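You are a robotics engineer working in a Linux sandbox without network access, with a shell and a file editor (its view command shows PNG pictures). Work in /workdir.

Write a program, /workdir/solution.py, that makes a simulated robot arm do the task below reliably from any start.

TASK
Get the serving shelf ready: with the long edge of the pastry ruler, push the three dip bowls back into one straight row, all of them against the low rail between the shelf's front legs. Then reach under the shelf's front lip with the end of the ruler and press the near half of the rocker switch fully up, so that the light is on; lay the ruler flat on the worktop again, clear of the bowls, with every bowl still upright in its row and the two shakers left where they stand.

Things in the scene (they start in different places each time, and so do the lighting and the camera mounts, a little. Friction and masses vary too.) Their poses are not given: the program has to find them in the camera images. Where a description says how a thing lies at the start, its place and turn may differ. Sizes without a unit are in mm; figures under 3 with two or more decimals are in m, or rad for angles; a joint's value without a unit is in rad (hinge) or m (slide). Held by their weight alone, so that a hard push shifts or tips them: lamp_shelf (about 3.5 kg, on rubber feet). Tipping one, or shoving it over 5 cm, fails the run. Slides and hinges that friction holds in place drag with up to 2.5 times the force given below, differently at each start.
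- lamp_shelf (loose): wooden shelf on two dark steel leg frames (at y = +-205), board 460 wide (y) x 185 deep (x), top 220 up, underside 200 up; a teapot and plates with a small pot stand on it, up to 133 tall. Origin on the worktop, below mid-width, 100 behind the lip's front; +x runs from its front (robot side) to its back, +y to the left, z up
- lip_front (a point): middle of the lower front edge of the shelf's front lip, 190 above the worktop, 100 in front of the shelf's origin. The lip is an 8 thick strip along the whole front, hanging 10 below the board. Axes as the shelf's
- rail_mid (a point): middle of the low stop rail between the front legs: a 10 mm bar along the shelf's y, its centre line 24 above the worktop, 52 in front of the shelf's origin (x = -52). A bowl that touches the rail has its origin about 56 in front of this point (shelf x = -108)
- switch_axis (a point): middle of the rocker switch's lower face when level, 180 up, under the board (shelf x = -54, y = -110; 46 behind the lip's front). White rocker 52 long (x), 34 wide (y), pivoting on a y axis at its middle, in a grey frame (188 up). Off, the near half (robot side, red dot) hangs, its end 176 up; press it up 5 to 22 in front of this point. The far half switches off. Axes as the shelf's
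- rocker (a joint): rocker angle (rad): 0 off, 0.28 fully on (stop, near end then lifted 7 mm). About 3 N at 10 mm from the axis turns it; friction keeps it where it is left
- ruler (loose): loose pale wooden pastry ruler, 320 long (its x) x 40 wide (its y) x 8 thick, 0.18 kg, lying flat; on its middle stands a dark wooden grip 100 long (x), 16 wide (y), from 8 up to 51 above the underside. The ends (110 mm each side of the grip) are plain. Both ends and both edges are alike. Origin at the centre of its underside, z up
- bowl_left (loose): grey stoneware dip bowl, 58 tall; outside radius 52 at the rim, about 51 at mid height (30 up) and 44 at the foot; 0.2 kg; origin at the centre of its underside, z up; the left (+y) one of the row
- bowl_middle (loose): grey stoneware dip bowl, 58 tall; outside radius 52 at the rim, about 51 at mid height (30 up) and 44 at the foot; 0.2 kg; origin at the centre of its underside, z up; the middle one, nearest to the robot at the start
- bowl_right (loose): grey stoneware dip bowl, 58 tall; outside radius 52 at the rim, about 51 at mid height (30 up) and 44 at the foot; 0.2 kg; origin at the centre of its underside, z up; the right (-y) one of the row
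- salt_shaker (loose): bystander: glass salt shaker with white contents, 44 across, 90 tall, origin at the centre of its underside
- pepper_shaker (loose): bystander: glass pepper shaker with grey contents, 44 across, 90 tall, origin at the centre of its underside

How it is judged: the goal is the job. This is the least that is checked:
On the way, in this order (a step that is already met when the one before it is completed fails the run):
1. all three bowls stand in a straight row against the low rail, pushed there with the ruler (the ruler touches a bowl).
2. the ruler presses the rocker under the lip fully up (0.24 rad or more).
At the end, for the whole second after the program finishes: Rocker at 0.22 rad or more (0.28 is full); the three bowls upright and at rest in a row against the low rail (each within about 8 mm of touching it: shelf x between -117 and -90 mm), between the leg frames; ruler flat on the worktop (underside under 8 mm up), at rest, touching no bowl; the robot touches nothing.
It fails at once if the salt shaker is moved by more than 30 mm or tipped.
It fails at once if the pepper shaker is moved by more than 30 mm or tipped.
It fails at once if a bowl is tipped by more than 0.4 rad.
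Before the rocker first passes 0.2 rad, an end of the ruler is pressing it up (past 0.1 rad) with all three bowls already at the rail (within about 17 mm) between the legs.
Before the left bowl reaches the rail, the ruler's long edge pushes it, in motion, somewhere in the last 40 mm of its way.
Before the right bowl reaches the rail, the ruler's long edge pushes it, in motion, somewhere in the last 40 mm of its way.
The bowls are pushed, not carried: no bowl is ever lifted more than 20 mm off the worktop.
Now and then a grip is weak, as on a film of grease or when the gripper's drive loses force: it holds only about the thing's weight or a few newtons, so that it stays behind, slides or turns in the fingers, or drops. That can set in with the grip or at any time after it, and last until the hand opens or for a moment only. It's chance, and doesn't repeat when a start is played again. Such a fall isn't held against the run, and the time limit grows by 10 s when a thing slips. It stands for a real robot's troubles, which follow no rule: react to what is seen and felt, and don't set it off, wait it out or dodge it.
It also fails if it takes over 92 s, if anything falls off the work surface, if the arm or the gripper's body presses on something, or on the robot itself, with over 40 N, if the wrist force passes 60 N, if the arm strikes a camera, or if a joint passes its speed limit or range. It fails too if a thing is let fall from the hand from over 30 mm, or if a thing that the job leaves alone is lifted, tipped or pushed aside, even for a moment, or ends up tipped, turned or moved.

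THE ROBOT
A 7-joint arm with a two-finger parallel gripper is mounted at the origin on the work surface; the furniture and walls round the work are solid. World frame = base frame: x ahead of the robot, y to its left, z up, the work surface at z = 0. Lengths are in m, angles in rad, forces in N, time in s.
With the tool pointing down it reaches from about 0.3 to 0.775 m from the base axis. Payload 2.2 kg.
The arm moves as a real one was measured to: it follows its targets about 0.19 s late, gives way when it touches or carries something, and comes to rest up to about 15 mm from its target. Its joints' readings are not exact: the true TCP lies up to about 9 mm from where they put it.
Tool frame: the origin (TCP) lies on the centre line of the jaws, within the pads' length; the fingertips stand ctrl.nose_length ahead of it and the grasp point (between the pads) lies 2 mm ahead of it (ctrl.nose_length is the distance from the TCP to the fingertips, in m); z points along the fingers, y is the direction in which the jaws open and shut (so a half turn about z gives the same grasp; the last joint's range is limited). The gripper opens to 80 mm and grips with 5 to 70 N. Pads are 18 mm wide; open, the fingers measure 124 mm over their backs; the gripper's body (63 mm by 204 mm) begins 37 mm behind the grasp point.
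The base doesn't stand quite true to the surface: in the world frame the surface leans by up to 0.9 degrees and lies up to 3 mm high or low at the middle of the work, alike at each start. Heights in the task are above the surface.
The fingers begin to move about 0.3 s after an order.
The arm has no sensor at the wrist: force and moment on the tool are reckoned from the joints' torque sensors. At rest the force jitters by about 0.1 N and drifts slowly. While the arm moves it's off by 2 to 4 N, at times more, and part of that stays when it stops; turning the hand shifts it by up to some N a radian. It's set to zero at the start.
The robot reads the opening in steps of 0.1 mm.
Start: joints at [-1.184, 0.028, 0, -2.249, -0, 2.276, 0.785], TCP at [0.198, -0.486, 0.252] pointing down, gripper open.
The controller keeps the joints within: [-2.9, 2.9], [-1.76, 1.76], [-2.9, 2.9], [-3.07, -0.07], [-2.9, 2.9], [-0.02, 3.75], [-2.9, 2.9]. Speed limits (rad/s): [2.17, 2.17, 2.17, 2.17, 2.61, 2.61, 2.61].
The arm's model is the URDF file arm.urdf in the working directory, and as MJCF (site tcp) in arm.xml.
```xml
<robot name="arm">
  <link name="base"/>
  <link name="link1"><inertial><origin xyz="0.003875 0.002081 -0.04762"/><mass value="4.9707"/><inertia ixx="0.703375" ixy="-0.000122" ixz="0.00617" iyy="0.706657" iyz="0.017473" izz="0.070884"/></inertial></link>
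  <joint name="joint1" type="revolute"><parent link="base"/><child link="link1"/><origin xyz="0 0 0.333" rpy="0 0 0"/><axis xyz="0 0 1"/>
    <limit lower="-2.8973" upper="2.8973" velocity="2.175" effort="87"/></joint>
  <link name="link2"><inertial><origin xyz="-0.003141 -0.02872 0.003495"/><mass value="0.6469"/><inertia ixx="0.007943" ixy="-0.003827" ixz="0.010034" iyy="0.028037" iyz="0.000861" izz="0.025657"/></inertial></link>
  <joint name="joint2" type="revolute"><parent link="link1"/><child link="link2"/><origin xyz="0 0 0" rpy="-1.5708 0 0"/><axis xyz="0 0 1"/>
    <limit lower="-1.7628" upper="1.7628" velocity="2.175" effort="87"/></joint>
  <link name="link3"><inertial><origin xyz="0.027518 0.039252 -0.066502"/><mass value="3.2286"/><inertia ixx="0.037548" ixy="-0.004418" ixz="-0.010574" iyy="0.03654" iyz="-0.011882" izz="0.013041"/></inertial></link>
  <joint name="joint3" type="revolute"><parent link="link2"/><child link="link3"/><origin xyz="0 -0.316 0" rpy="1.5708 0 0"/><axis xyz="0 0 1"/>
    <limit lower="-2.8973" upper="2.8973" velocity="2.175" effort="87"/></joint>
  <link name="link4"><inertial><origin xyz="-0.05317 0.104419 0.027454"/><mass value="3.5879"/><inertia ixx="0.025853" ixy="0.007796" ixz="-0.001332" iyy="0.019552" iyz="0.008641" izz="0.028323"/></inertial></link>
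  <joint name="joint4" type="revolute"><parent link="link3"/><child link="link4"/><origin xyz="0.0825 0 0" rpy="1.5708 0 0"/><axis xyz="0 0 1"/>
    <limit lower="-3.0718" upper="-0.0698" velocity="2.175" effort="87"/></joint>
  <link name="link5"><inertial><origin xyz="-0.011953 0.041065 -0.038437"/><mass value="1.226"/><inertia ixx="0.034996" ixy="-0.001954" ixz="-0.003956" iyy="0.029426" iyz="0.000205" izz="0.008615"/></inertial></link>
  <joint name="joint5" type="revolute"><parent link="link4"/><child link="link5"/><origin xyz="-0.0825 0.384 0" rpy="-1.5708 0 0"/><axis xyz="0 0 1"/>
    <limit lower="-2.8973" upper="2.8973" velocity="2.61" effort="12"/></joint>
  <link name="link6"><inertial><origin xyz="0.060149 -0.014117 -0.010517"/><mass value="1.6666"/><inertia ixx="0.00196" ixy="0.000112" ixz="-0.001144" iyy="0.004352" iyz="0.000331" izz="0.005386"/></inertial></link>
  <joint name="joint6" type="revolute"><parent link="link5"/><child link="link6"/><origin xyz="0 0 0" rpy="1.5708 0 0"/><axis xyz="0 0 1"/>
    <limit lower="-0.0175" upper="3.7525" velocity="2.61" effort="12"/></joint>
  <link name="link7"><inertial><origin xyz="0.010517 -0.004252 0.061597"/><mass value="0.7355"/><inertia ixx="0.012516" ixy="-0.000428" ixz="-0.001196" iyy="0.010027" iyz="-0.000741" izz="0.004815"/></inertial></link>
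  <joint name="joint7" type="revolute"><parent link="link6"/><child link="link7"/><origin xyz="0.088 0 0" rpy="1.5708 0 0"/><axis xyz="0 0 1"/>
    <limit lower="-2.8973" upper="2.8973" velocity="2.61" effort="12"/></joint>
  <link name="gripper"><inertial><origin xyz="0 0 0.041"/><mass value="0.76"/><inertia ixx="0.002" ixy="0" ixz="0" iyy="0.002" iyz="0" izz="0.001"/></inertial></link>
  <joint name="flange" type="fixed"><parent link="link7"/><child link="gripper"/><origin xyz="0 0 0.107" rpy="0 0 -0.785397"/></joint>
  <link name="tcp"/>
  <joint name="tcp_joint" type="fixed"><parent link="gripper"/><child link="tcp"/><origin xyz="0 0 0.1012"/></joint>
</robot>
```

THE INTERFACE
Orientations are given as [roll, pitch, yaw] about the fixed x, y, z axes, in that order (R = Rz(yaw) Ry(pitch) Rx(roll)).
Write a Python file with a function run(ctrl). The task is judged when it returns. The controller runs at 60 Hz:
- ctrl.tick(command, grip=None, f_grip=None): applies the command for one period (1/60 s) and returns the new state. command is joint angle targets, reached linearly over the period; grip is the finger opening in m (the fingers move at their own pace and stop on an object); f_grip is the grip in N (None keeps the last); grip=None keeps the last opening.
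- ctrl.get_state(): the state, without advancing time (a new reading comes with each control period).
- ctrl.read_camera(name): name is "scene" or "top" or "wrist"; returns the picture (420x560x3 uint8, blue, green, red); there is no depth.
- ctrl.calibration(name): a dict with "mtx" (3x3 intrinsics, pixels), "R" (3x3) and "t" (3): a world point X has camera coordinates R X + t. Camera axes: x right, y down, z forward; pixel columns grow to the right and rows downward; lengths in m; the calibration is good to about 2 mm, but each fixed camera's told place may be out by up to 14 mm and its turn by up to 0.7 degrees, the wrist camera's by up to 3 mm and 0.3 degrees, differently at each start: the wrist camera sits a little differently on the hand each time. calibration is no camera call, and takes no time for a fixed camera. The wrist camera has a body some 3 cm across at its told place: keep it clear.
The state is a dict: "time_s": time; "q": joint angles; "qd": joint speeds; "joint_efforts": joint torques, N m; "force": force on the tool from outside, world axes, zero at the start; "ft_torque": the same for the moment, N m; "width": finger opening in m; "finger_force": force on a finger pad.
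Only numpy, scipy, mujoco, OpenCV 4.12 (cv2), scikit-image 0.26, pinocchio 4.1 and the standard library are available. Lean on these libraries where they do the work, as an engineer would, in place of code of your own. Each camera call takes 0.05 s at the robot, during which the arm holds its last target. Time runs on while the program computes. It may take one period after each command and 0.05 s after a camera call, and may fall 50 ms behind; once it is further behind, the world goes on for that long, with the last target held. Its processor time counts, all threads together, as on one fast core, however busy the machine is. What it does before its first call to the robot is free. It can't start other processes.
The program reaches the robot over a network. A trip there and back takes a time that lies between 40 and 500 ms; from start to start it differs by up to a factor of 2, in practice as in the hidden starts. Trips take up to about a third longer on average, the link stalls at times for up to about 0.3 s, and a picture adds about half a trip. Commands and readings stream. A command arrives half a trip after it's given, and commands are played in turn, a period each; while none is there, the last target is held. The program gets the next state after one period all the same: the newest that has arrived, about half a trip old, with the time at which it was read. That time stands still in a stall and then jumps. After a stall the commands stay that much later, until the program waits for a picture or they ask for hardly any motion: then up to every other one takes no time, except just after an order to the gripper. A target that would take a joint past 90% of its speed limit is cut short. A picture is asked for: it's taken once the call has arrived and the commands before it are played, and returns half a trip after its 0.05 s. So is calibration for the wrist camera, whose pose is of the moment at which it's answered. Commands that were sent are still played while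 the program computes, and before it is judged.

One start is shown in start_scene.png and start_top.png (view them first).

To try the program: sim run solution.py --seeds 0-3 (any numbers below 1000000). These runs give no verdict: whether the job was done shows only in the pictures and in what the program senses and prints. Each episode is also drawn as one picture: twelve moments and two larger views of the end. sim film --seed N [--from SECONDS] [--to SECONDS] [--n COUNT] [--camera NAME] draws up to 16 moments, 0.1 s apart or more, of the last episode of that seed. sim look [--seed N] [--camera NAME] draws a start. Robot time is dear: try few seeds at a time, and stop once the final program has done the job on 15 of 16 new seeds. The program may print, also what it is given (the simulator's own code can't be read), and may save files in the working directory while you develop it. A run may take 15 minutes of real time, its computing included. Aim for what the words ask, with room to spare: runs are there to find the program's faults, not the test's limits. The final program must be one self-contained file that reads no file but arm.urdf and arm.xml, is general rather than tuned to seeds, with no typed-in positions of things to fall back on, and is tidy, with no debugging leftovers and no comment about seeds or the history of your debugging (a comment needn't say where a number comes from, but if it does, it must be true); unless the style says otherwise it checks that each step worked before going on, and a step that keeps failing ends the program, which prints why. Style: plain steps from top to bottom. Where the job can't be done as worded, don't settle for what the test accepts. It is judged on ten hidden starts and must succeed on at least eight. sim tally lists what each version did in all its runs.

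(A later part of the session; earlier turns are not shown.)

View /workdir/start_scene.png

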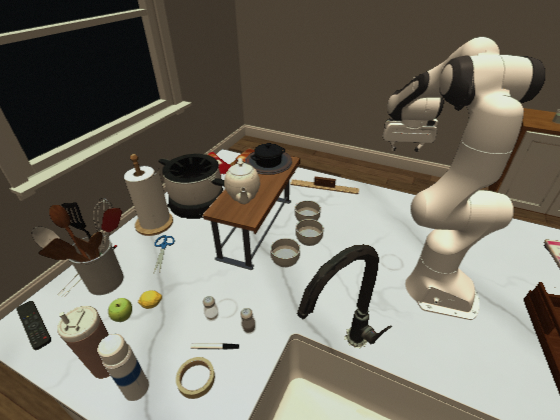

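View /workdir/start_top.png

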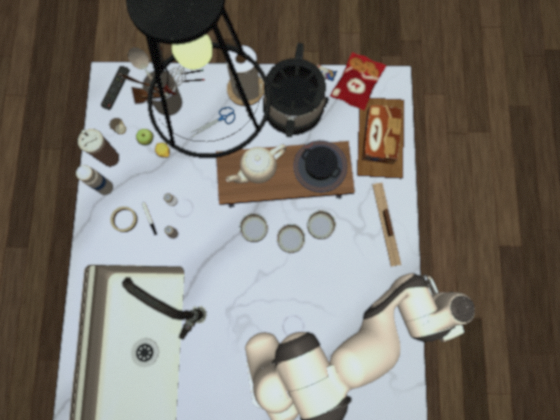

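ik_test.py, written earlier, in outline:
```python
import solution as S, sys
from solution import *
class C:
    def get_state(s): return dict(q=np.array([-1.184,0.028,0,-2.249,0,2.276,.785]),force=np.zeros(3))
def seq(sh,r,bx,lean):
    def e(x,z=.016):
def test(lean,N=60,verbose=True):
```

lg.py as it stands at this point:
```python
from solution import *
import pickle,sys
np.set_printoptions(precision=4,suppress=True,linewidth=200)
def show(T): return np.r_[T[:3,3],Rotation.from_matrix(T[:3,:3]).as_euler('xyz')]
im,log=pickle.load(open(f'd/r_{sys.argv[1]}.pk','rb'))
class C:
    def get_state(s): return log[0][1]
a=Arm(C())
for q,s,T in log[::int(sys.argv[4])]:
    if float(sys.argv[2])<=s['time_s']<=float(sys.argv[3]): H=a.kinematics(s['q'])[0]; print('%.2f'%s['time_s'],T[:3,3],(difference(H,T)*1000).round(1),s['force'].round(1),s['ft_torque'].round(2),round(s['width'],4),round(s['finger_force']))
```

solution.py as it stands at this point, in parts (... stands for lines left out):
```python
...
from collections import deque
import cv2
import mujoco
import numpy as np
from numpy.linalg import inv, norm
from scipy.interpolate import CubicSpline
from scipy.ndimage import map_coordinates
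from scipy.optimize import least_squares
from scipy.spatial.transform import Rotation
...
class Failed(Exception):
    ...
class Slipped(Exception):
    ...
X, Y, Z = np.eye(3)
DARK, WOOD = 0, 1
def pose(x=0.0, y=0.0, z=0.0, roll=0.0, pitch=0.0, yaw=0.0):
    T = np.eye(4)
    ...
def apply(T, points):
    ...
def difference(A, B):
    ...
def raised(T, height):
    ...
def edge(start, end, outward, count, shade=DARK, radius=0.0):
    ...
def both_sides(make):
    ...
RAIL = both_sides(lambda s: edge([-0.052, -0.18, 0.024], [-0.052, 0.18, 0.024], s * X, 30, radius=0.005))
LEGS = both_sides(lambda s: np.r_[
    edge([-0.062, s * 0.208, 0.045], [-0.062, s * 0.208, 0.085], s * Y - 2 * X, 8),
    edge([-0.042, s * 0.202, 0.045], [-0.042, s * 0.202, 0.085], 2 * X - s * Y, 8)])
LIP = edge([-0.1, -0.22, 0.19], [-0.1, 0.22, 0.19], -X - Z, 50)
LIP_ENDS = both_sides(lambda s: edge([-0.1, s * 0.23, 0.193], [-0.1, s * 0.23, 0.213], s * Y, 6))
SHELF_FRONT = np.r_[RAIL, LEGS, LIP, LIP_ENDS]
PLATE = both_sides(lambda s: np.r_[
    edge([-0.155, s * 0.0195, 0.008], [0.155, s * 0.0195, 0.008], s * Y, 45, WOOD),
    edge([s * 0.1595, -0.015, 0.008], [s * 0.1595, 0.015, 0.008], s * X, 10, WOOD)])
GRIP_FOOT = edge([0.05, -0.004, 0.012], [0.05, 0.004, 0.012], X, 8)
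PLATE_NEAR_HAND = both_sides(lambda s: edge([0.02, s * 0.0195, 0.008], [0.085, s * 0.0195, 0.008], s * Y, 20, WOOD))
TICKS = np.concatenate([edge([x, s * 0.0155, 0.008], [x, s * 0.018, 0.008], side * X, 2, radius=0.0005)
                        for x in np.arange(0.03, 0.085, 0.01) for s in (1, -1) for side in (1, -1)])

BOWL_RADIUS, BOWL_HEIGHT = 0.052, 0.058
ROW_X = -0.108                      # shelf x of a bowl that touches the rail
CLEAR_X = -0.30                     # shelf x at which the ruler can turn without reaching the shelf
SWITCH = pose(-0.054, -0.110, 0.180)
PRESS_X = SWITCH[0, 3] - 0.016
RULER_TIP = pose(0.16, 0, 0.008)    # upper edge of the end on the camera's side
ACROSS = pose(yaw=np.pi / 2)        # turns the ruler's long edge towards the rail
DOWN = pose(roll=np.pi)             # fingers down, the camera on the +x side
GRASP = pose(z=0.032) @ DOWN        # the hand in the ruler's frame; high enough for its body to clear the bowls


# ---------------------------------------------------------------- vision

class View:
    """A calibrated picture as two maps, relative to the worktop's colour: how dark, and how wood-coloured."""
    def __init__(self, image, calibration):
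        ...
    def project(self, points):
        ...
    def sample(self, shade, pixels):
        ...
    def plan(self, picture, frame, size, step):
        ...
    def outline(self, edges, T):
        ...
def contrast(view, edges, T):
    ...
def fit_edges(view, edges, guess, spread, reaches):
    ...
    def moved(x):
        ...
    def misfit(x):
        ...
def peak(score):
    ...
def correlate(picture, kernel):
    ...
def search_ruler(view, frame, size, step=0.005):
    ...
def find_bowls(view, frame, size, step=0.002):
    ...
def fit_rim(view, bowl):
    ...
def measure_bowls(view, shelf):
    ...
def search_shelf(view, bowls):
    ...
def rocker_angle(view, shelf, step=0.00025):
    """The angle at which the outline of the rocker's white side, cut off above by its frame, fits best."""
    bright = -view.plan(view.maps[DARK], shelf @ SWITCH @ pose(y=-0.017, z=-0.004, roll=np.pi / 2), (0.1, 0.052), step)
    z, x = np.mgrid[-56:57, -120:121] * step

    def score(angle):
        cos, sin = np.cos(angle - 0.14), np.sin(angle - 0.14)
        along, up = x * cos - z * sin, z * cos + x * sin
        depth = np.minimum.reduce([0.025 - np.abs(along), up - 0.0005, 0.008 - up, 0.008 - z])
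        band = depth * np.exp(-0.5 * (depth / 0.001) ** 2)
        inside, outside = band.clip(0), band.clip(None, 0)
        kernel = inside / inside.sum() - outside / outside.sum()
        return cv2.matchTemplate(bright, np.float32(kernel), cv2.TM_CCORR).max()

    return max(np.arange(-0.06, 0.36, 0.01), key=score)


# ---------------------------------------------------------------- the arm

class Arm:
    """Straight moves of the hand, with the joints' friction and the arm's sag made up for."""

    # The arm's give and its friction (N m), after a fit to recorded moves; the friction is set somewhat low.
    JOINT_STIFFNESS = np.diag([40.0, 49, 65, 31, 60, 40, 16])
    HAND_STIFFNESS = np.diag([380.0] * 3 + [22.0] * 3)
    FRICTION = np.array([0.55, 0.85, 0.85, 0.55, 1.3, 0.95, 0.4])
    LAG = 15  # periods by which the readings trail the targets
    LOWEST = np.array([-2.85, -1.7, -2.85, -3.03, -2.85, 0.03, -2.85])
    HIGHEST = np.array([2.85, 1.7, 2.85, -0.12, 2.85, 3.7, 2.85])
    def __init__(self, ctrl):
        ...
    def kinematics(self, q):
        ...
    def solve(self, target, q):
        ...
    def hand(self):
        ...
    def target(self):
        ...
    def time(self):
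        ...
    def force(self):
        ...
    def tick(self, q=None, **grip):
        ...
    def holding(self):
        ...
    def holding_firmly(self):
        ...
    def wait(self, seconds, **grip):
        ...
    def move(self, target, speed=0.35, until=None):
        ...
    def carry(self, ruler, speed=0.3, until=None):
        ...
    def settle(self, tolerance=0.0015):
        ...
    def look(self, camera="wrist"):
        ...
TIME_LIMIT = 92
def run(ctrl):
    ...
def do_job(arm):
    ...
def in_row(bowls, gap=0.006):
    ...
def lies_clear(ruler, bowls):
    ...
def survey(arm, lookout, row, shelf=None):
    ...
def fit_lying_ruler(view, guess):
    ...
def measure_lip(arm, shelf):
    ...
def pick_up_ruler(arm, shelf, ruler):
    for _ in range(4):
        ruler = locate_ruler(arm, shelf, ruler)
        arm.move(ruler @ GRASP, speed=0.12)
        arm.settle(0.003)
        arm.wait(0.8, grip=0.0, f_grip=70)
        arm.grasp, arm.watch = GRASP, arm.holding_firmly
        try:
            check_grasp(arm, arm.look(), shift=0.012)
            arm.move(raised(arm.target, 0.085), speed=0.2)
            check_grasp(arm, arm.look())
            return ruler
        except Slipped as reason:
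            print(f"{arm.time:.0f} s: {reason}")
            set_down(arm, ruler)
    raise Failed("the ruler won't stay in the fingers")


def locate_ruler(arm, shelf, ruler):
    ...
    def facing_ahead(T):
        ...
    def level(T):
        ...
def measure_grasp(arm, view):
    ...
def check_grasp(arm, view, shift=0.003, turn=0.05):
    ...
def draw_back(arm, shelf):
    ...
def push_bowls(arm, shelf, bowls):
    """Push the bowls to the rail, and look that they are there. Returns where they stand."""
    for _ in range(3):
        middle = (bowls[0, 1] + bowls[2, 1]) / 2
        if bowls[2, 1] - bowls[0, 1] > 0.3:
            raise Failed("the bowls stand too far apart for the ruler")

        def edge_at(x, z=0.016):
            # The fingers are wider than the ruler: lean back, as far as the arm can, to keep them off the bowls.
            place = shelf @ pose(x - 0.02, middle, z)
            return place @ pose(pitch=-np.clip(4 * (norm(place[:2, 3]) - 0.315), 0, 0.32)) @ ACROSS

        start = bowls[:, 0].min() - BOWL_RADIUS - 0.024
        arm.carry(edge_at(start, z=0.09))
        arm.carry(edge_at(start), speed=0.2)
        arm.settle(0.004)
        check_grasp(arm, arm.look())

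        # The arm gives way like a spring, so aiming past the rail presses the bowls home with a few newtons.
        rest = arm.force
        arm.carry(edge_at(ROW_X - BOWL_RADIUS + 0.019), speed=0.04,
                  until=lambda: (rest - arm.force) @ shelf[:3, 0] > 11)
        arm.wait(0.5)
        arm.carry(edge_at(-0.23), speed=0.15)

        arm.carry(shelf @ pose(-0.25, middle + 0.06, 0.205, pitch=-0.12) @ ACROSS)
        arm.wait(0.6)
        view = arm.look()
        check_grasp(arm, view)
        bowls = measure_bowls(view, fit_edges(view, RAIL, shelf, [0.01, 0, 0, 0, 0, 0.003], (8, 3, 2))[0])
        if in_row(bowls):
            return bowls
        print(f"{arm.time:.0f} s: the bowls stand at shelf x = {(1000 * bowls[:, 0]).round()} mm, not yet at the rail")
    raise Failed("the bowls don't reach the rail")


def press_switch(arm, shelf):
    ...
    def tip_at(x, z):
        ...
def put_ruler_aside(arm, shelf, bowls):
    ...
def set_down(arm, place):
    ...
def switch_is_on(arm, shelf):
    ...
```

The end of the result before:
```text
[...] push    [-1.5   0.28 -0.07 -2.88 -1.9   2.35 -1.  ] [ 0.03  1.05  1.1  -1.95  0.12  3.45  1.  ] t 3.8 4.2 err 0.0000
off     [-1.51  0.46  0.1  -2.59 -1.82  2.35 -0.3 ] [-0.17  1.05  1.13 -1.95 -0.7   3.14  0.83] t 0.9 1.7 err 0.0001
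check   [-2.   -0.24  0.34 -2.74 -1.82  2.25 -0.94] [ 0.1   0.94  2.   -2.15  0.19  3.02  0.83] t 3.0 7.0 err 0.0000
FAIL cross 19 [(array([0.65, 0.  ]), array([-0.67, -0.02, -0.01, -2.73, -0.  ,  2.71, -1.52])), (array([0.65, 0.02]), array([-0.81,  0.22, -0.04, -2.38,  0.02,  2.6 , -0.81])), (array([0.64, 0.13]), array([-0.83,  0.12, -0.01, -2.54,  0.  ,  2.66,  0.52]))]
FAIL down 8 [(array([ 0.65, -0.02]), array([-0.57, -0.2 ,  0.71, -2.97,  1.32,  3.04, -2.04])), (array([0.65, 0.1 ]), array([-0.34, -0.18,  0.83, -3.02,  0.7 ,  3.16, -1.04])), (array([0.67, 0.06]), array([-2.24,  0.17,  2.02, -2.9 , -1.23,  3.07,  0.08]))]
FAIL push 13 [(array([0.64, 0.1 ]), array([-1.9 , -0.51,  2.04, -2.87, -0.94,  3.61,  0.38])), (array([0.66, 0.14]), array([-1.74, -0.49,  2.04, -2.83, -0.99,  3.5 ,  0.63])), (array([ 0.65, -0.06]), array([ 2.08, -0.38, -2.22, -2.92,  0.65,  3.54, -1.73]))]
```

```bash
cd /workdir; python3 - <<'E'
s=open('solution.py').read()
def rep(a,b):
    global s
    assert a in s,a
    s=s.replace(a,b)
rep("GRASP = pose(z=0.032) @ DOWN        # the hand in the ruler's frame; high enough for its body to clear the bowls","GRASP = pose(z=0.039) @ DOWN        # the hand in the ruler's frame, near the top of the grip\nPUSH_HEIGHT = 0.035                 # the fingers are wider than the ruler; this keeps their tips above the rims")
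a=s.index("        def edge_at"); b=s.index("        start = bowls")
s=s[:a]+'''        def edge_at(x, z=PUSH_HEIGHT):
            return shelf @ pose(x - 0.02, middle, z) @ ACROSS

'''+s[b:]
rep("BOWL_RADIUS - 0.024","BOWL_RADIUS - 0.02")
rep("        arm.settle(0.004)\n        check","        arm.settle(0.003)\n        check")
open('solution.py','w').write(s)
E
sed -i 's/z=.016/z=.035/' ik_test.py; python3 -c "
from ik_test import *
test(lambda p,sh:0,150)"; cat solution.py hook.py > x.py; sim run x.py --seeds 11,15,29 2>&1 | grep -v drawn
```

```text
look    [-1.18 -1.4  -0.02 -3.    0.    2.1   0.33] [ 0.05  0.03  0.54 -2.25  0.34  2.64  1.13] t 2.0 2.6 err 0.0000
lip     [-0.32 -1.33 -0.27 -2.93 -0.2   2.27  0.12] [ 0.08  0.17  0.54 -2.06  0.35  2.79  1.27] t 1.2 1.3 err 0.0000
lip2    [-0.39 -0.74 -0.27 -2.86 -0.2   2.44  0.05] [ 0.1   0.17  0.24 -2.06  0.35  2.79  1.27] t 0.6 0.7 err 0.0001
hover   [-0.8  -0.75 -0.82 -2.87 -0.31  1.42 -1.9 ] [ 0.13  0.86  0.25 -0.77  0.48  2.58  1.64] t 1.5 4.8 err 0.0001
pre     [-0.84 -0.62 -0.73 -2.78 -0.31  1.42 -1.9 ] [-0.07  0.86  0.25 -0.77  0.48  2.77  1.64] t 1.0 2.2 err 0.0000
grasp   [-0.88  0.1  -0.12 -2.67 -0.04  2.25 -1.79] [-0.33  0.92  0.06 -1.4   0.08  2.92  1.38] t 0.8 0.8 err 0.0000
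lift    [-0.89  0.01 -0.02 -2.67 -0.01  2.2  -1.79] [-0.35  0.92  0.01 -1.4   0.02  2.92  1.38] t 0.8 0.8 err 0.0000
back    [-0.95 -0.13 -0.06 -2.84 -0.02  2.2  -1.89] [-0.35  0.77  0.   -1.43  0.01  2.71  1.38] t 0.7 1.4 err 0.0001
cross   [-0.95 -0.32 -0.06 -3.02 -0.12  2.33 -1.89] [ 0.29  0.6   0.41 -1.73  0.19  2.72  1.22] t 1.8 2.4 err 0.0001
down    [-0.37 -0.28 -0.04 -2.98 -0.12  2.55 -1.11] [ 0.48  0.35  0.41 -2.34  0.15  2.93 -0.04] t 0.7 0.9 err 0.0001
push    [-0.25 -0.03 -0.02 -2.97 -0.08  2.46 -1.03] [ 0.48  0.62  0.07 -1.85 -0.02  2.93 -0.04] t 3.9 4.2 err 0.0001
off     [-0.15  0.09 -0.03 -2.78 -0.06  2.46 -1.02] [ 0.48  0.62  0.01 -1.85 -0.02  2.87 -0.15] t 0.9 0.9 err 0.0000
check   [-0.15 -0.5  -0.03 -2.84 -0.13  2.37 -1.02] [ 0.57  0.43  0.07 -2.15  0.02  2.87  0.05] t 0.9 0.9 err 0.0001
turn    [-0.48 -0.5  -0.11 -3.01 -0.13  2.37 -0.92] [ 0.57  0.13  0.07 -2.15  0.07  2.65  1.27] t 1.4 1.6 err 0.0000
in      [-0.48 -0.47 -0.11 -3.01 -0.08  2.49  0.15] [ 0.25  0.26  0.07 -2.14  0.07  2.65  1.27] t 0.8 0.8 err 0.0000
press   [-0.41 -0.38 -0.03 -2.81 -0.08  2.36  0.24] [ 0.21  0.26  0.03 -2.08  0.05  2.63  1.22] t 3.2 3.2 err 0.0000
out     [-0.44 -0.42 -0.05 -3.02 -0.08  2.36  0.15] [ 0.25  0.19  0.07 -2.09  0.06  2.71  1.29] t 0.7 0.7 err 0.0001
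park    [-0.44 -0.42 -0.09 -3.02 -0.09  2.5  -1.14] [ 0.39  0.35  0.11 -2.15  0.06  2.71  1.29] t 1.7 1.9 err 0.0000
lay     [-0.36 -0.06 -0.07 -2.75 -0.09  2.5  -1.14] [ 0.38  0.6   0.11 -2.11 -0.02  3.02 -0.29] t 1.1 1.1 err 0.0001
up      [-0.28 -0.01 -0.04 -2.75 -0.04  2.54 -1.14] [ 0.36  0.6  -0.   -2.11 -0.02  3.02 -0.29] t 0.7 0.7 err 0.0000
look2   [-0.35 -1.32 -0.05 -3.   -0.11  2.27 -1.14] [ 0.36  0.38  0.4  -2.15  0.45  2.74  1.31] t 2.2 2.5 err 0.0000
beside  [-0.67 -1.32 -0.05 -2.93 -0.11  2.08  0.32] [ 0.22  0.28  0.4  -1.79  0.36  2.65  1.62] t 1.3 1.6 err 0.0000
low     [-0.97 -0.59 -0.34 -2.73 -0.04  1.71  0.84] [-0.05  0.94  0.28 -1.19  1.42  2.34  1.85] t 1.4 2.0 err 0.0000
beside2 [-0.98 -0.59 -0.3  -2.73 -0.07  1.74  0.83] [-0.16  0.94  0.3  -1.19  1.41  2.31  1.85] t 1.5 1.8 err 0.0000
hover2  [-0.8  -0.88 -0.33 -2.88 -0.07  1.86 -1.52] [ 0.55  0.28  0.17 -1.79  0.35  2.29  1.58] t 2.5 2.8 err 0.0000
grasp2  [-0.57 -0.88 -0.33 -3.02 -0.13  1.86 -1.53] [ 0.57  0.39  0.11 -2.09  0.35  3.1  -0.2 ] t 1.6 3.0 err 0.0001
FAIL out 1 [(array([0.63, 0.06]), array([-0.08, -0.38,  0.01, -2.74, -0.02,  2.44,  0.82]))]
FAIL grasp2 2 [(array([ 0.63, -0.03]), array([-0.18, -0.75, -0.29, -2.74,  0.12,  1.92, -1.12])), (array([0.63, 0.  ]), array([-0.03, -0.87, -0.31, -2.82,  0.09,  1.94, -0.93]))]
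seed 11: ran (44.59 s, 0.73 s of it while the program computed)
  peaks (forces smoothed over 0.04 s; joint_speed as a share of its limit): {'wrist_N': 17.12, 'joint_speed': 0.62}
  printed:
    key 56157
       survey 4.4 [ 0.6599  0.1016  0.0083 -0.0195 -0.0007 -0.1132] [-152.2 -122.4 -196.3    4.4 -169.8  129.4] [ 0.5543 -0.4282  0.0083  0.      0.      0.2618]
       lip [-0.0032  0.      0.      0.      0.      0.0048]
       ruler 12.7 [ 0.5711 -0.4383  0.0092  0.      0.      0.2534]
       grasp 15.8 [ -2.2   2.9  39.4 -11.9  -1.1] [ 125.7 -491.6   -2.1   18.     5.4  364.5]
       grasp 16.9 [ -2.2   3.   39.4 -10.8  -1.2] [ 131.7 -496.4   85.2    9.9   -2.   363.2]
       grasp 22.2 [ -2.1   3.   39.3 -10.3  -1.3] [-287.2  163.    41.2    4.7   -0.1 1567.9]
       grasp 28.8 [ -2.1   3.   39.4 -10.1  -1.7] [-251.3  224.   211.5 -117.     1.4 1570. ]
    29 s: the bowls stand at shelf x = [-120. -118. -117.] mm, not yet at the rail
       grasp 31.4 [ -2.1   3.   39.4 -10.5  -1.6] [-208.7  169.6   42.7   -3.7    0.6 1567.2]
       grasp 36.1 [ -2.1   3.   39.4 -10.   -1.6] [-252.6  230.2  213.8 -119.2   -1.5 1572.8]
    36 s: the bowls stand at shelf x = [-118. -116. -115.] mm, not yet at the rail
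       grasp 38.5 [ -2.1   3.   39.4 -10.1  -1.5] [-208.9  169.6   42.7   -0.9    0.3 1570.1]
       grasp 43.1 [-2.1  3.  39.4 -9.9 -1.6] [-252.7  230.7  214.3 -119.7   -1.8 1573.1]
    43 s: the bowls stand at shelf x = [-118. -116. -115.] mm, not yet at the rail
    Stopped: the bowls don't reach the rail
seed 15: ran (41.76 s, 0.74 s of it while the program computed)
  peaks (forces smoothed over 0.04 s; joint_speed as a share of its limit): {'wrist_N': 17.61, 'joint_speed': 0.58}
  printed:
    key 56178
       survey 3.9 [ 0.6899  0.0397  0.0108 -0.016   0.0046 -0.1059] [-156.5 -110.  -206.5   10.1 -155.3  113.1] [ 0.3536 -0.4058  0.0108  0.      0.      3.0543]
       lip [-0.0018 -0.      0.      0.      0.      0.0035]
       ruler 11.4 [ 0.3503 -0.4184  0.0122  0.      0.     -0.063 ]
       grasp 14.4 [-1.7 -0.5 40.2 -6.5 -0.4] [-128.1 -483.7   -0.6   15.6    1.6   40.9]
       grasp 15.4 [-1.8 -0.4 40.7 -6.  -0.2] [-123.4 -489.    84.5   11.2   -4.7   39.1]
       grasp 20.0 [-1.6 -0.5 40.3 -4.2 -0.3] [-296.3  162.5   44.3   -4.5   -3.3 1571.7]
       grasp 26.7 [-1.6 -0.5 40.3 -4.  -0.5] [-253.4  222.5  213.  -118.1   -0.1 1573.1]
    27 s: the bowls stand at shelf x = [-118. -118. -117.] mm, not yet at the rail
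       grasp 29.1 [-1.6 -0.5 40.3 -3.6 -0.4] [-209.   166.6   42.5   -3.4    3.4 1569.8]
       grasp 33.5 [-1.6 -0.5 40.3 -3.6 -0.7] [-253.6  228.6  213.8 -118.9   -0.9 1574.5]
    34 s: the bowls stand at shelf x = [-118. -117. -117.] mm, not yet at the rail
       grasp 35.9 [-1.6 -0.5 40.3 -3.7 -0.3] [-208.7  167.4   43.1   -3.     1.9 1570.5]
       grasp 40.3 [-1.6 -0.5 40.4 -3.8 -0.6] [-253.7  229.2  214.3 -119.5   -1.1 1575.4]
    40 s: the bowls stand at shelf x = [-118. -117. -117.] mm, not yet at the rail
    Stopped: the bowls don't reach the rail
seed 29: ran (27.81 s, 0.43 s of it while the program computed)
  peaks (forces smoothed over 0.04 s; joint_speed as a share of its limit): {'wrist_N': 19.23, 'joint_speed': 0.63}
  printed:
    key 57122
       survey 4.5 [ 0.6301  0.1353  0.0092 -0.0178  0.0006 -0.049 ] [-141.4 -111.9 -215.2   -4.4 -171.1  110.8] [ 0.5237 -0.4235  0.0092  0.      0.      0.    ]
       lip [-0.0023  0.      0.     -0.      0.      0.0045]
       ruler 12.5 [ 0.5228 -0.4359  0.012   0.      0.     -0.0565]
       grasp 15.5 [-2.1  2.6 39.7 -1.5 -2.5] [  82.5 -580.     0.4   17.3    0.9   -8.8]
       grasp 16.6 [-2.1  2.5 40.1  2.1 -2.4] [  88.  -585.1   87.8   12.2  -10.9  -10.2]
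       grasp 21.6 [-2.1  2.5 39.8  3.  -2.5] [-305.3  158.2   41.5    3.2    0.2 1567.8]
    Stopped: the arm has run into something
3 run
```

```bash
cd /workdir; python3 lg.py 56178 22.6 24.8 6; sim film --seed 15 --from 23 --to 24.6 --n 6 --camera scene
```

```text
22.69 [0.4981 0.0605 0.0871] [-14.4   1.2   2.3  -3.4  -0.8  -2.4] [-6.3 -2.4  0.3] [ 0.59 -0.13  0.8 ] 0.0156 70
22.79 [0.502  0.0601 0.087 ] [-14.4   1.4   2.3  -3.4  -0.9  -2.3] [-6.6 -2.4  0.1] [ 0.57 -0.18  0.84] 0.0156 70
22.89 [0.506  0.0597 0.087 ] [-14.5   1.7   2.3  -3.4  -0.8  -2.3] [-6.  -1.6  0.9] [ 0.6  -0.04  0.72] 0.0156 70
22.99 [0.5099 0.0593 0.087 ] [-14.5   2.    2.3  -3.3  -0.7  -2.1] [-4.9 -2.3  0.6] [0.64 0.07 0.61] 0.0156 70
23.09 [0.5138 0.0589 0.087 ] [-14.6   2.1   2.2  -3.1  -0.7  -1.9] [-4.7 -2.1  0.8] [0.65 0.11 0.57] 0.0156 70
23.19 [0.5178 0.0585 0.0869] [-14.7   2.2   2.2  -3.1  -0.5  -1.9] [-18.7  -1.6   5.3] [0.63 0.65 0.54] 0.0156 70
23.29 [0.5217 0.0581 0.0869] [-18.5   2.5   1.9  -3.2   1.4  -1.5] [-13.6  -1.7   2.8] [0.76 0.43 0.65] 0.0156 70
23.39 [0.5256 0.0577 0.0869] [-22.5   2.9   2.   -3.2   2.   -1.1] [-16.9  -2.1   3.2] [0.58 0.5  0.6 ] 0.0156 70
23.49 [0.5263 0.0577 0.0869] [-23.1   3.    2.1  -3.2   3.   -1.4] [-20.4  -2.    4.3] [0.63 0.71 0.58] 0.0156 70
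23.59 [0.5263 0.0577 0.0869] [-22.9   3.    2.4  -3.3   4.6  -1.8] [-21.4  -2.6   4.4] [0.65 0.77 0.59] 0.0156 70
23.69 [0.5263 0.0577 0.0869] [-22.3   3.    3.   -3.3   6.3  -2.6] [-20.6  -2.2   3.4] [0.58 0.99 0.5 ] 0.0156 70
23.79 [0.5263 0.0577 0.0869] [-22.2   3.    3.2  -3.5   8.1  -2.6] [-20.4  -1.9   3.2] [0.51 0.97 0.45] 0.0156 70
23.89 [0.5263 0.0577 0.0869] [-22.2   3.1   3.2  -3.5   8.3  -2.7] [-20.3  -2.    3. ] [0.5  0.95 0.45] 0.0156 70
23.99 [0.5243 0.0579 0.0869] [-20.3   2.8   3.2  -3.6   8.4  -2.7] [-20.2  -2.    3.1] [0.51 0.94 0.46] 0.0156 70
24.09 [0.5176 0.0586 0.0869] [-13.6   2.1   3.2  -3.6   8.4  -2.6] [-20.2  -1.9   3. ] [0.51 0.93 0.45] 0.0156 70
24.19 [0.5073 0.0596 0.0869] [-3.3  1.1  3.1 -3.6  8.5 -2.7] [-18.9  -1.8   2.8] [0.5  0.75 0.48] 0.0156 70
24.29 [0.4947 0.0609 0.087 ] [ 8.2 -0.1  2.3 -3.7  9.9 -2.2] [-17.   -1.7   2.2] [0.41 0.51 0.5 ] 0.0156 70
24.39 [0.481  0.0623 0.0871] [21.  -1.5  1.3 -3.5  7.2 -1.7] [-4.9 -1.6  0. ] [ 0.45 -0.34  0.68] 0.0156 70
24.49 [0.4676 0.0637 0.0871] [33.6 -3.   0.5 -3.3  1.8 -1.4] [-3.1 -3.2 -0.5] [ 0.53 -0.56  0.75] 0.0156 70
24.59 [0.4556 0.065  0.0872] [39.1 -3.5 -2.  -3.   0.8  0.5] [-3.3 -2.6 -1.9] [ 0.28 -0.59  0.71] 0.0156 70
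24.69 [0.4463 0.0659 0.0872] [37.  -2.8 -4.2 -2.7  2.2  1.7] [-2.2 -0.8 -1.7] [ 0.13 -0.32  0.4 ] 0.0156 70
24.79 [0.4411 0.0664 0.0873] [29.2 -1.3 -5.1 -2.4  3.7  2.6] [-2.9 -2.6 -0.8] [ 0.54 -0.22  0.54] 0.0156 70
picture: /workdir/pics/part_1_15.png
```

View /workdir/pics/part_1_15.png

```bash
cd /workdir; sim film --seed 15 --from 23.8 --to 23.9 --n 1 --camera scene;  sim film --seed 15 --from 23.8 --to 23.9 --n 1 --camera top; sim look --seed 15 --camera scene; ls -t pics | head -3
```

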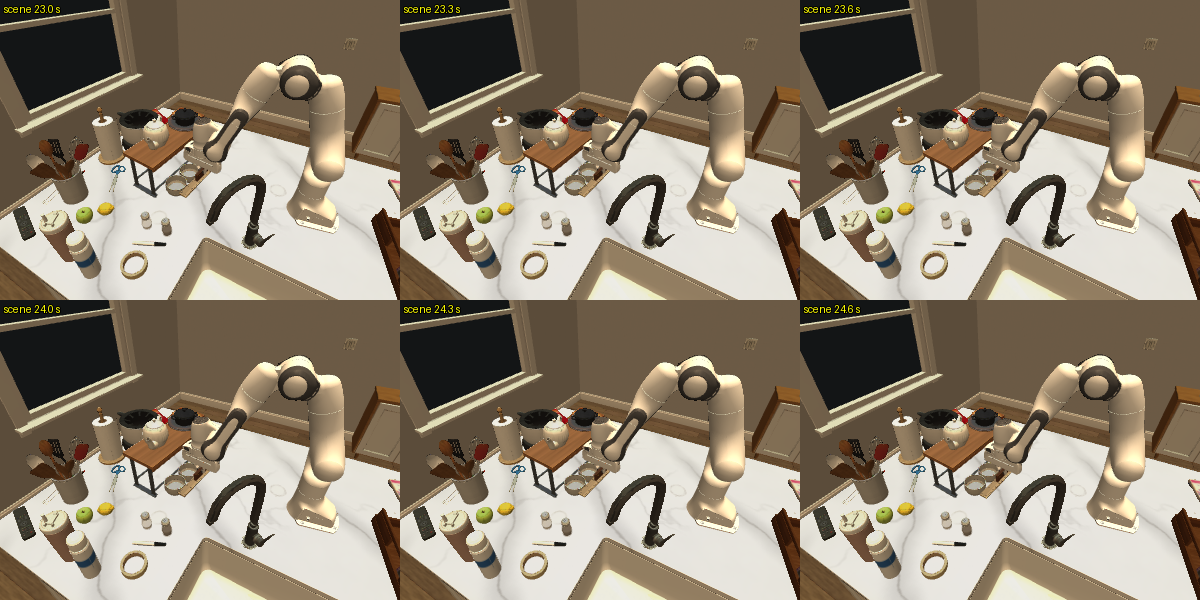

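```text
picture: /workdir/pics/part_2_15.png
picture: /workdir/pics/part_3_15.png
picture: /workdir/pics/look_49.png
look_49.png
part_3_15.png
part_2_15.png
```

```bash
cd /workdir; python3 - <<'E'
s=open('solution.py').read()
def rep(a,b):
    global s
    assert a in s,a
    s=s.replace(a,b)
rep('''        def edge_at(x, z=PUSH_HEIGHT):
            return shelf @ pose(x - 0.02, middle, z) @ ACROSS

        start = bowls[:, 0].min() - BOWL_RADIUS - 0.02
''','''        def edge_at(x, z=PUSH_HEIGHT, lean=0.0):
            return shelf @ pose(x - 0.02, middle, z, pitch=-lean) @ ACROSS

        start = min(bowls[:, 0].min() - BOWL_RADIUS - 0.02, -0.23)
''')
rep('''presses the bowls home with a few newtons.
''','''presses the bowls home with a few newtons.
        # The hand leans back on the way, or the wrist would meet the shelf's front edge.
''')
rep("BOWL_RADIUS + 0.019)","BOWL_RADIUS + 0.019, lean=0.18)")
rep("PUSH_HEIGHT = 0.035","PUSH_HEIGHT = 0.032")
rep("CLEAR_X = -0.30 ","CLEAR_X = -0.295")
rep("-2.85, -1.7, -2.85, -3.03","-2.85, -1.7, -2.85, -3.06")
open('solution.py','w').write(s)
E
sed -i 's/z=.035/z=.032/' ik_test.py; python3 -c "
from ik_test import *
test(lambda p,sh:.18*((inv(sh)@p)[0,3]>-.2),150,False)"; cat solution.py hook.py > x.py; sim run x.py --seeds 11,15,29 2>&1 | grep -v drawn
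```

```text
cross   [-0.95 -0.32 -0.06 -3.02 -0.12  2.33 -1.89] [ 0.29  0.6   0.41 -1.73  0.19  2.72  1.22] t 1.8 2.4 err 0.0001
down    [-0.37 -0.28 -0.04 -2.98 -0.12  2.55 -1.11] [ 0.49  0.35  0.41 -2.34  0.15  2.95 -0.04] t 0.7 0.9 err 0.0001
push    [-0.25 -0.02 -0.18 -2.97 -0.22  2.69 -1.05] [ 0.56  0.58  0.07 -2.01  0.04  3.06 -0.02] t 3.7 4.0 err 0.0001
off     [-0.2   0.1  -0.18 -2.78 -0.22  2.62 -1.05] [ 0.56  0.58  0.07 -2.01  0.04  3.06 -0.04] t 0.9 0.9 err 0.0000
check   [-0.15 -0.5  -0.04 -2.84 -0.13  2.37 -1.01] [ 0.58  0.44  0.06 -2.15  0.02  2.88  0.05] t 1.0 1.0 err 0.0001
FAIL grasp2 1 [(array([0.63, 0.  ]), array([-0.03, -0.87, -0.31, -2.82,  0.09,  1.94, -0.93]))]
seed 11: ran (54.72 s, 0.88 s of it while the program computed)
  peaks (forces smoothed over 0.04 s; joint_speed as a share of its limit): {'wrist_N': 8.77, 'joint_speed': 0.62}
  printed:
    key 56157
       survey 4.4 [ 0.6599  0.1016  0.0083 -0.0195 -0.0007 -0.1132] [-152.2 -122.4 -196.3    4.4 -169.8  129.4] [ 0.5543 -0.4282  0.0083  0.      0.      0.2618]
       lip [-0.0032  0.     -0.      0.      0.      0.0048]
       ruler 12.7 [ 0.5711 -0.4383  0.0092  0.      0.      0.2535]
       grasp 15.8 [ -2.2   2.9  39.3 -12.1  -1.2] [ 125.7 -491.5   -2.1   18.     5.5  364.6]
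       grasp 16.9 [ -2.2   3.   39.5 -10.4  -1.3] [ 131.7 -496.3   85.2    9.9   -2.4  363.4]
       grasp 22.2 [ -2.1   3.   39.2 -10.7  -1.3] [-286.9  163.1   38.1    4.9    0.7 1567.9]
       grasp 28.5 [-2.1  3.  39.4 -8.8 -1.3] [-251.3  224.   211.7 -117.3   -0.5 1570.1]
       row 28.5 [-110.8 -112.7 -109.9   12.6 -109.5  132.1]
       grasp 30.5 [ -2.2   2.9  39.2 -12.9  -2.5] [-134.6 -110.   150.9   -6.8  -76.8   11.6]
       grasp 32.7 [ -2.    2.9  39.4 -10.8  -0.5] [ -68.3 -110.8  161.     0.5  -94.7   -3.5]
       grasp 36.3 [  -0.9    2.5   39.6 -134.3   -2.4] [ -74.4 -114.   178.4   -9.6   62.2   -1.2]
    36 s: pressed with 6.7 N, the tip 178.4 mm up
       grasp 40.2 [  -0.8    2.5   39.5 -108.2   -2. ] [-228.3   96.5   99.1   -5.8  -24.5 1565.4]
       survey 47.6 [ 0.6577  0.1009  0.0037 -0.0218  0.004  -0.1155] [-109.7 -121.2 -109.4    7.4 -109.1  129. ] [ 0.4186  0.0589  0.0092 -0.     -0.0609  1.4743]
    52 s: the rocker stands at 0.27 rad
    Done after 53 s; the bowls stand at shelf x = [-110. -109. -109.] mm.
seed 15: ran (51.68 s, 0.83 s of it while the program computed)
  peaks (forces smoothed over 0.04 s; joint_speed as a share of its limit): {'wrist_N': 7.92, 'joint_speed': 0.58}
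  printed:
    key 56178
       survey 3.9 [ 0.6899  0.0397  0.0108 -0.016   0.0046 -0.1059] [-156.5 -110.  -206.5   10.1 -155.3  113.1] [ 0.3536 -0.4058  0.0108  0.      0.      3.0543]
       lip [-0.0018  0.      0.      0.      0.      0.0036]
       ruler 11.4 [ 0.3503 -0.4184  0.0122  0.      0.     -0.0629]
       grasp 14.4 [-1.6 -0.5 40.  -6.3 -0.1] [-128.1 -483.8   -0.6   15.6    1.4   40.6]
       grasp 15.5 [-1.8 -0.3 40.6 -7.8 -0.5] [-123.3 -489.1   83.9   11.2   -3.1   39.5]
       grasp 20.1 [-1.5 -0.4 40.1 -4.5 -0.4] [-296.3  162.5   41.7   -4.8   -4.9 1571.5]
       grasp 26.7 [-1.6 -0.5 40.  -5.5 -0.4] [-253.9  222.2  212.7 -117.8    1.2 1572.9]
       row 26.7 [-110.7 -103.  -111.5   12.  -110.7  115. ]
       grasp 28.5 [-1.6 -0.6 39.9 -5.5 -4. ] [-138.  -106.7  153.3   -5.4  -83.1   21.9]
       grasp 30.6 [-1.5 -0.4 40.1 -5.3 -0.4] [ -70.7 -109.3  161.1   -1.5  -93.6    1.2]
       grasp 34.2 [  -0.1   -0.8   40.1 -114.    -0.5] [ -73.9 -112.6  179.1   -3.5   50.5   -6.4]
    34 s: pressed with 6.5 N, the tip 179.1 mm up
       grasp 37.9 [ -0.3  -1.   39.9 -92.6  -1.4] [-228.3   98.9   98.    -2.7  -22.1 1554.2]
       survey 45.0 [ 0.6874  0.0394  0.0063 -0.0183  0.0092 -0.107 ] [-109.7 -107.5 -110.1    8.5 -109.8  115.4] [ 0.4511 -0.0011  0.0135 -0.     -0.0579  1.4724]
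    49 s: the rocker stands at 0.27 rad
    Done after 50 s; the bowls stand at shelf x = [-110. -110. -110.] mm.
seed 29: ran (53.86 s, 0.78 s of it while the program computed)
  peaks (forces smoothed over 0.04 s; joint_speed as a share of its limit): {'wrist_N': 8.49, 'joint_speed': 0.63}
  printed:
    key 57122
       survey 4.5 [ 0.6301  0.1353  0.0092 -0.0178  0.0006 -0.049 ] [-141.4 -111.9 -215.2   -4.4 -171.1  110.8] [ 0.5236 -0.4234  0.0092  0.      0.      0.    ]
       lip [-0.0023  0.      0.     -0.      0.      0.0045]
       ruler 12.4 [ 0.5228 -0.4359  0.012   0.      0.     -0.0562]
       grasp 15.4 [-2.   2.5 39.9  0.7 -2.3] [  82.5 -579.9    0.6   17.2   -1.3   -8.7]
       grasp 16.5 [-2.2  2.5 40.2  0.3 -2.4] [  88.  -585.    87.4   12.2   -8.9   -9.9]
       grasp 21.5 [-2.   2.5 39.9  3.1 -2.1] [-305.3  158.2   38.7    3.6   -1.6 1567.6]
       grasp 28.3 [-2.   2.5 39.9  2.5 -2.4] [-250.8  219.5  211.7 -118.1    1.1 1569.4]
       row 28.3 [-110.8 -104.8 -111.3    4.4 -110.3  115.4]
       grasp 30.2 [-2.2  2.5 39.7 -0.8 -3.5] [-135.1 -109.7  151.4   -7.5  -78.8   14.1]
       grasp 32.3 [-2.   2.6 39.8  0.8 -2.4] [ -69.8 -110.   160.    -0.1  -90.4   -3. ]
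       grasp 35.9 [  -0.9    2.    40.1 -104.7   -7. ] [ -73.  -113.2  180.5   -9.5   45.3    1.3]
    36 s: pressed with 7.1 N, the tip 180.5 mm up
       grasp 39.5 [ -0.9   1.8  39.8 -79.9  -5.7] [-226.2   97.2   99.3  -12.1  -23.6 1559.5]
       survey 46.8 [ 0.6294  0.1345  0.0071 -0.0187  0.0027 -0.0512] [-109.6 -112.2 -109.8   -0.2 -110.6  114. ] [ 0.3936  0.0787  0.0139 -0.     -0.0735  1.5403]
    51 s: the rocker stands at 0.27 rad
    Done after 52 s; the bowls stand at shelf x = [-110. -110. -111.] mm.
3 run
```

```bash
cd /workdir; cat > inject.py <<'E'
_t=Spy.tick
def _tick(s,q,**k):
    if not hasattr(s,'plan'): s.plan=PLAN[int(abs(s.c.calibration('top')['t'][1])*1e5)]; s.stage=0
    t=s.c.get_state()['time_s']; kind,t0=s.plan
    if s.stage==0 and t>t0: s.stage=1; print('INJECT',kind,t); k=dict(grip=.021) if kind=='drop' else dict(f_grip=5)
    elif s.stage==1 and kind=='drop' and t>t0+.35: s.stage=2; k=dict(grip=0.)
    return _t(s,q,**k)
Spy.tick=_tick
PLAN={56157:('drop',25.8),56178:('drop',31.5),57122:('drop',27.3),53897:('weak',14.0)}
E
cat solution.py hook.py inject.py > x.py; sim run x.py --seeds 11,15,29,25 2>&1 | grep -v '   grasp'
```

```text
seed 11: stopped at 35.13 s: the arm or the gripper's body pressed on something with over 40 N (gripper body/arm wrist3 on lamp_shelf_c0) (35.13 s, 0.75 s of it while the program computed)
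  peaks (forces smoothed over 0.04 s; joint_speed as a share of its limit): {'wrist_N': 35.83, 'joint_speed': 0.8}
  printed:
    key 56157
       survey 4.4 [ 0.6599  0.1016  0.0083 -0.0195 -0.0007 -0.1132] [-152.2 -122.4 -196.3    4.4 -169.8  129.4] [ 0.5543 -0.4282  0.0083  0.      0.      0.2618]
       lip [-0.0032  0.      0.      0.      0.      0.0048]
       ruler 12.7 [ 0.5711 -0.4383  0.0092  0.      0.      0.2534]
    INJECT drop 25.8083
    26 s: the grip has gone weak
    27 s: the ruler has dropped
       survey 31.1 [ 0.6571  0.1011  0.0018 -0.0222  0.0065 -0.1149] [-109.6 -121.3 -109.3    7.4 -108.9  129.1] [ 0.4767  0.1204  0.003  -0.      0.0542  1.4319]
seed 15: ran (69.3 s, 1.31 s of it while the program computed)
  peaks (forces smoothed over 0.04 s; joint_speed as a share of its limit): {'wrist_N': 8.15, 'joint_speed': 0.58}
  printed:
    key 56178
       survey 3.9 [ 0.6899  0.0397  0.0108 -0.016   0.0046 -0.1059] [-156.5 -110.  -206.5   10.1 -155.3  113.1] [ 0.3536 -0.4058  0.0108  0.      0.      3.0543]
       lip [-0.0018  0.      0.      0.      0.      0.0036]
       ruler 11.0 [ 0.3494 -0.4172  0.0124  0.      0.     -0.0634]
       row 25.6 [-110.6 -103.  -111.5   12.8 -110.7  114.9]
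    INJECT drop 31.5167
    32 s: the grip has gone weak
    32 s: the ruler has dropped
       survey 36.0 [ 0.6896  0.0402  0.0066 -0.0177  0.0072 -0.1062] [-109.8 -107.9 -110.1    9.  -109.9  115.2] [ 0.3934 -0.0422  0.0559  0.      0.1793  3.0895]
       ruler 39.9 [ 0.3994 -0.0434  0.0393 -0.0003 -0.236  -0.0434]
    52 s: pressed with 7.0 N, the tip 183.0 mm up
       survey 62.6 [ 0.6875  0.0397  0.0067 -0.0187  0.009  -0.1072] [-109.6 -107.9 -110.1    8.9 -109.7  115.2] [ 0.4524 -0.0009  0.0143 -0.     -0.0646  1.477 ]
    66 s: the rocker stands at 0.27 rad
    Done after 68 s; the bowls stand at shelf x = [-110. -110. -110.] mm.
seed 29: ran (66.21 s, 1.3 s of it while the program computed)
  peaks (forces smoothed over 0.04 s; joint_speed as a share of its limit): {'wrist_N': 8.96, 'joint_speed': 0.63}
  printed:
    key 57122
       survey 4.5 [ 0.6301  0.1353  0.0092 -0.0178  0.0006 -0.049 ] [-141.4 -111.9 -215.2   -4.4 -171.1  110.8] [ 0.5237 -0.4235  0.0092  0.      0.      0.    ]
       lip [-0.0023  0.      0.     -0.      0.      0.0046]
       ruler 12.5 [ 0.5228 -0.436   0.012   0.      0.     -0.0565]
    INJECT drop 27.3167
    28 s: the grip has gone weak
    28 s: the ruler has dropped
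       survey 32.5 [ 0.6292  0.1343  0.0057 -0.0192  0.0042 -0.0514] [-109.5 -112.1 -109.6   -0.2 -110.5  113.9] [0.3316 0.2035 0.008  0.     0.0646 1.5415]
       ruler 37.4 [0.3378 0.2086 0.0072 0.     0.     1.5531]
    48 s: pressed with 6.2 N, the tip 184.2 mm up
       survey 59.1 [ 0.6294  0.1343  0.0068 -0.019   0.003  -0.0515] [-109.6 -112.1 -109.8   -0.3 -110.5  114. ] [ 0.3934  0.0786  0.014   0.     -0.0756  1.5403]
    63 s: the rocker stands at 0.26 rad
    Done after 65 s; the bowls stand at shelf x = [-110. -110. -111.] mm.
seed 25: ran (63.68 s, 1.36 s of it while the program computed)
  peaks (forces smoothed over 0.04 s; joint_speed as a share of its limit): {'wrist_N': 10.0, 'joint_speed': 0.61}
  printed:
    key 53897
       survey 3.4 [ 0.6476 -0.0468  0.0082 -0.0152  0.0023 -0.025 ] [-162.9 -112.7 -212.6   -4.2 -175.1  114.4] [ 0.3668 -0.2429  0.0082  0.      0.      2.9671]
       lip [-0.003   0.      0.      0.      0.      0.0025]
       ruler 9.6 [ 0.3754 -0.2434  0.011   0.      0.     -0.1493]
    INJECT weak 14.0167
    14 s: the grip has gone weak
       survey 22.3 [ 0.6452 -0.046   0.0057 -0.0166  0.0069 -0.027 ] [-162.6 -112.9 -212.4   -4.5 -174.9  114.1] [ 0.3098 -0.1028  0.0158  0.      0.0307  1.54  ]
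       ruler 27.3 [ 0.3113 -0.0991  0.0072  0.      0.      1.5465]
       row 39.4 [-109.7 -107.7 -109.5   -4.3 -109.9  116.7]
    47 s: pressed with 5.6 N, the tip 184.3 mm up
       survey 57.1 [ 0.645  -0.0461  0.0054 -0.0173  0.0071 -0.0266] [-109.3 -110.7 -109.4   -6.1 -109.4  115.3] [ 0.4098 -0.1031  0.0121  0.     -0.0627  1.5595]
    61 s: the rocker stands at 0.27 rad
    Done after 62 s; the bowls stand at shelf x = [-109. -109. -109.] mm.
seed 11 drawn, picture: /workdir/pics/film_30_11.png
seed 15 drawn, picture: /workdir/pics/film_30_15.png
seed 25 drawn, picture: /workdir/pics/film_30_25.png
seed 29 drawn, picture: /workdir/pics/film_30_29.png
4 run
```

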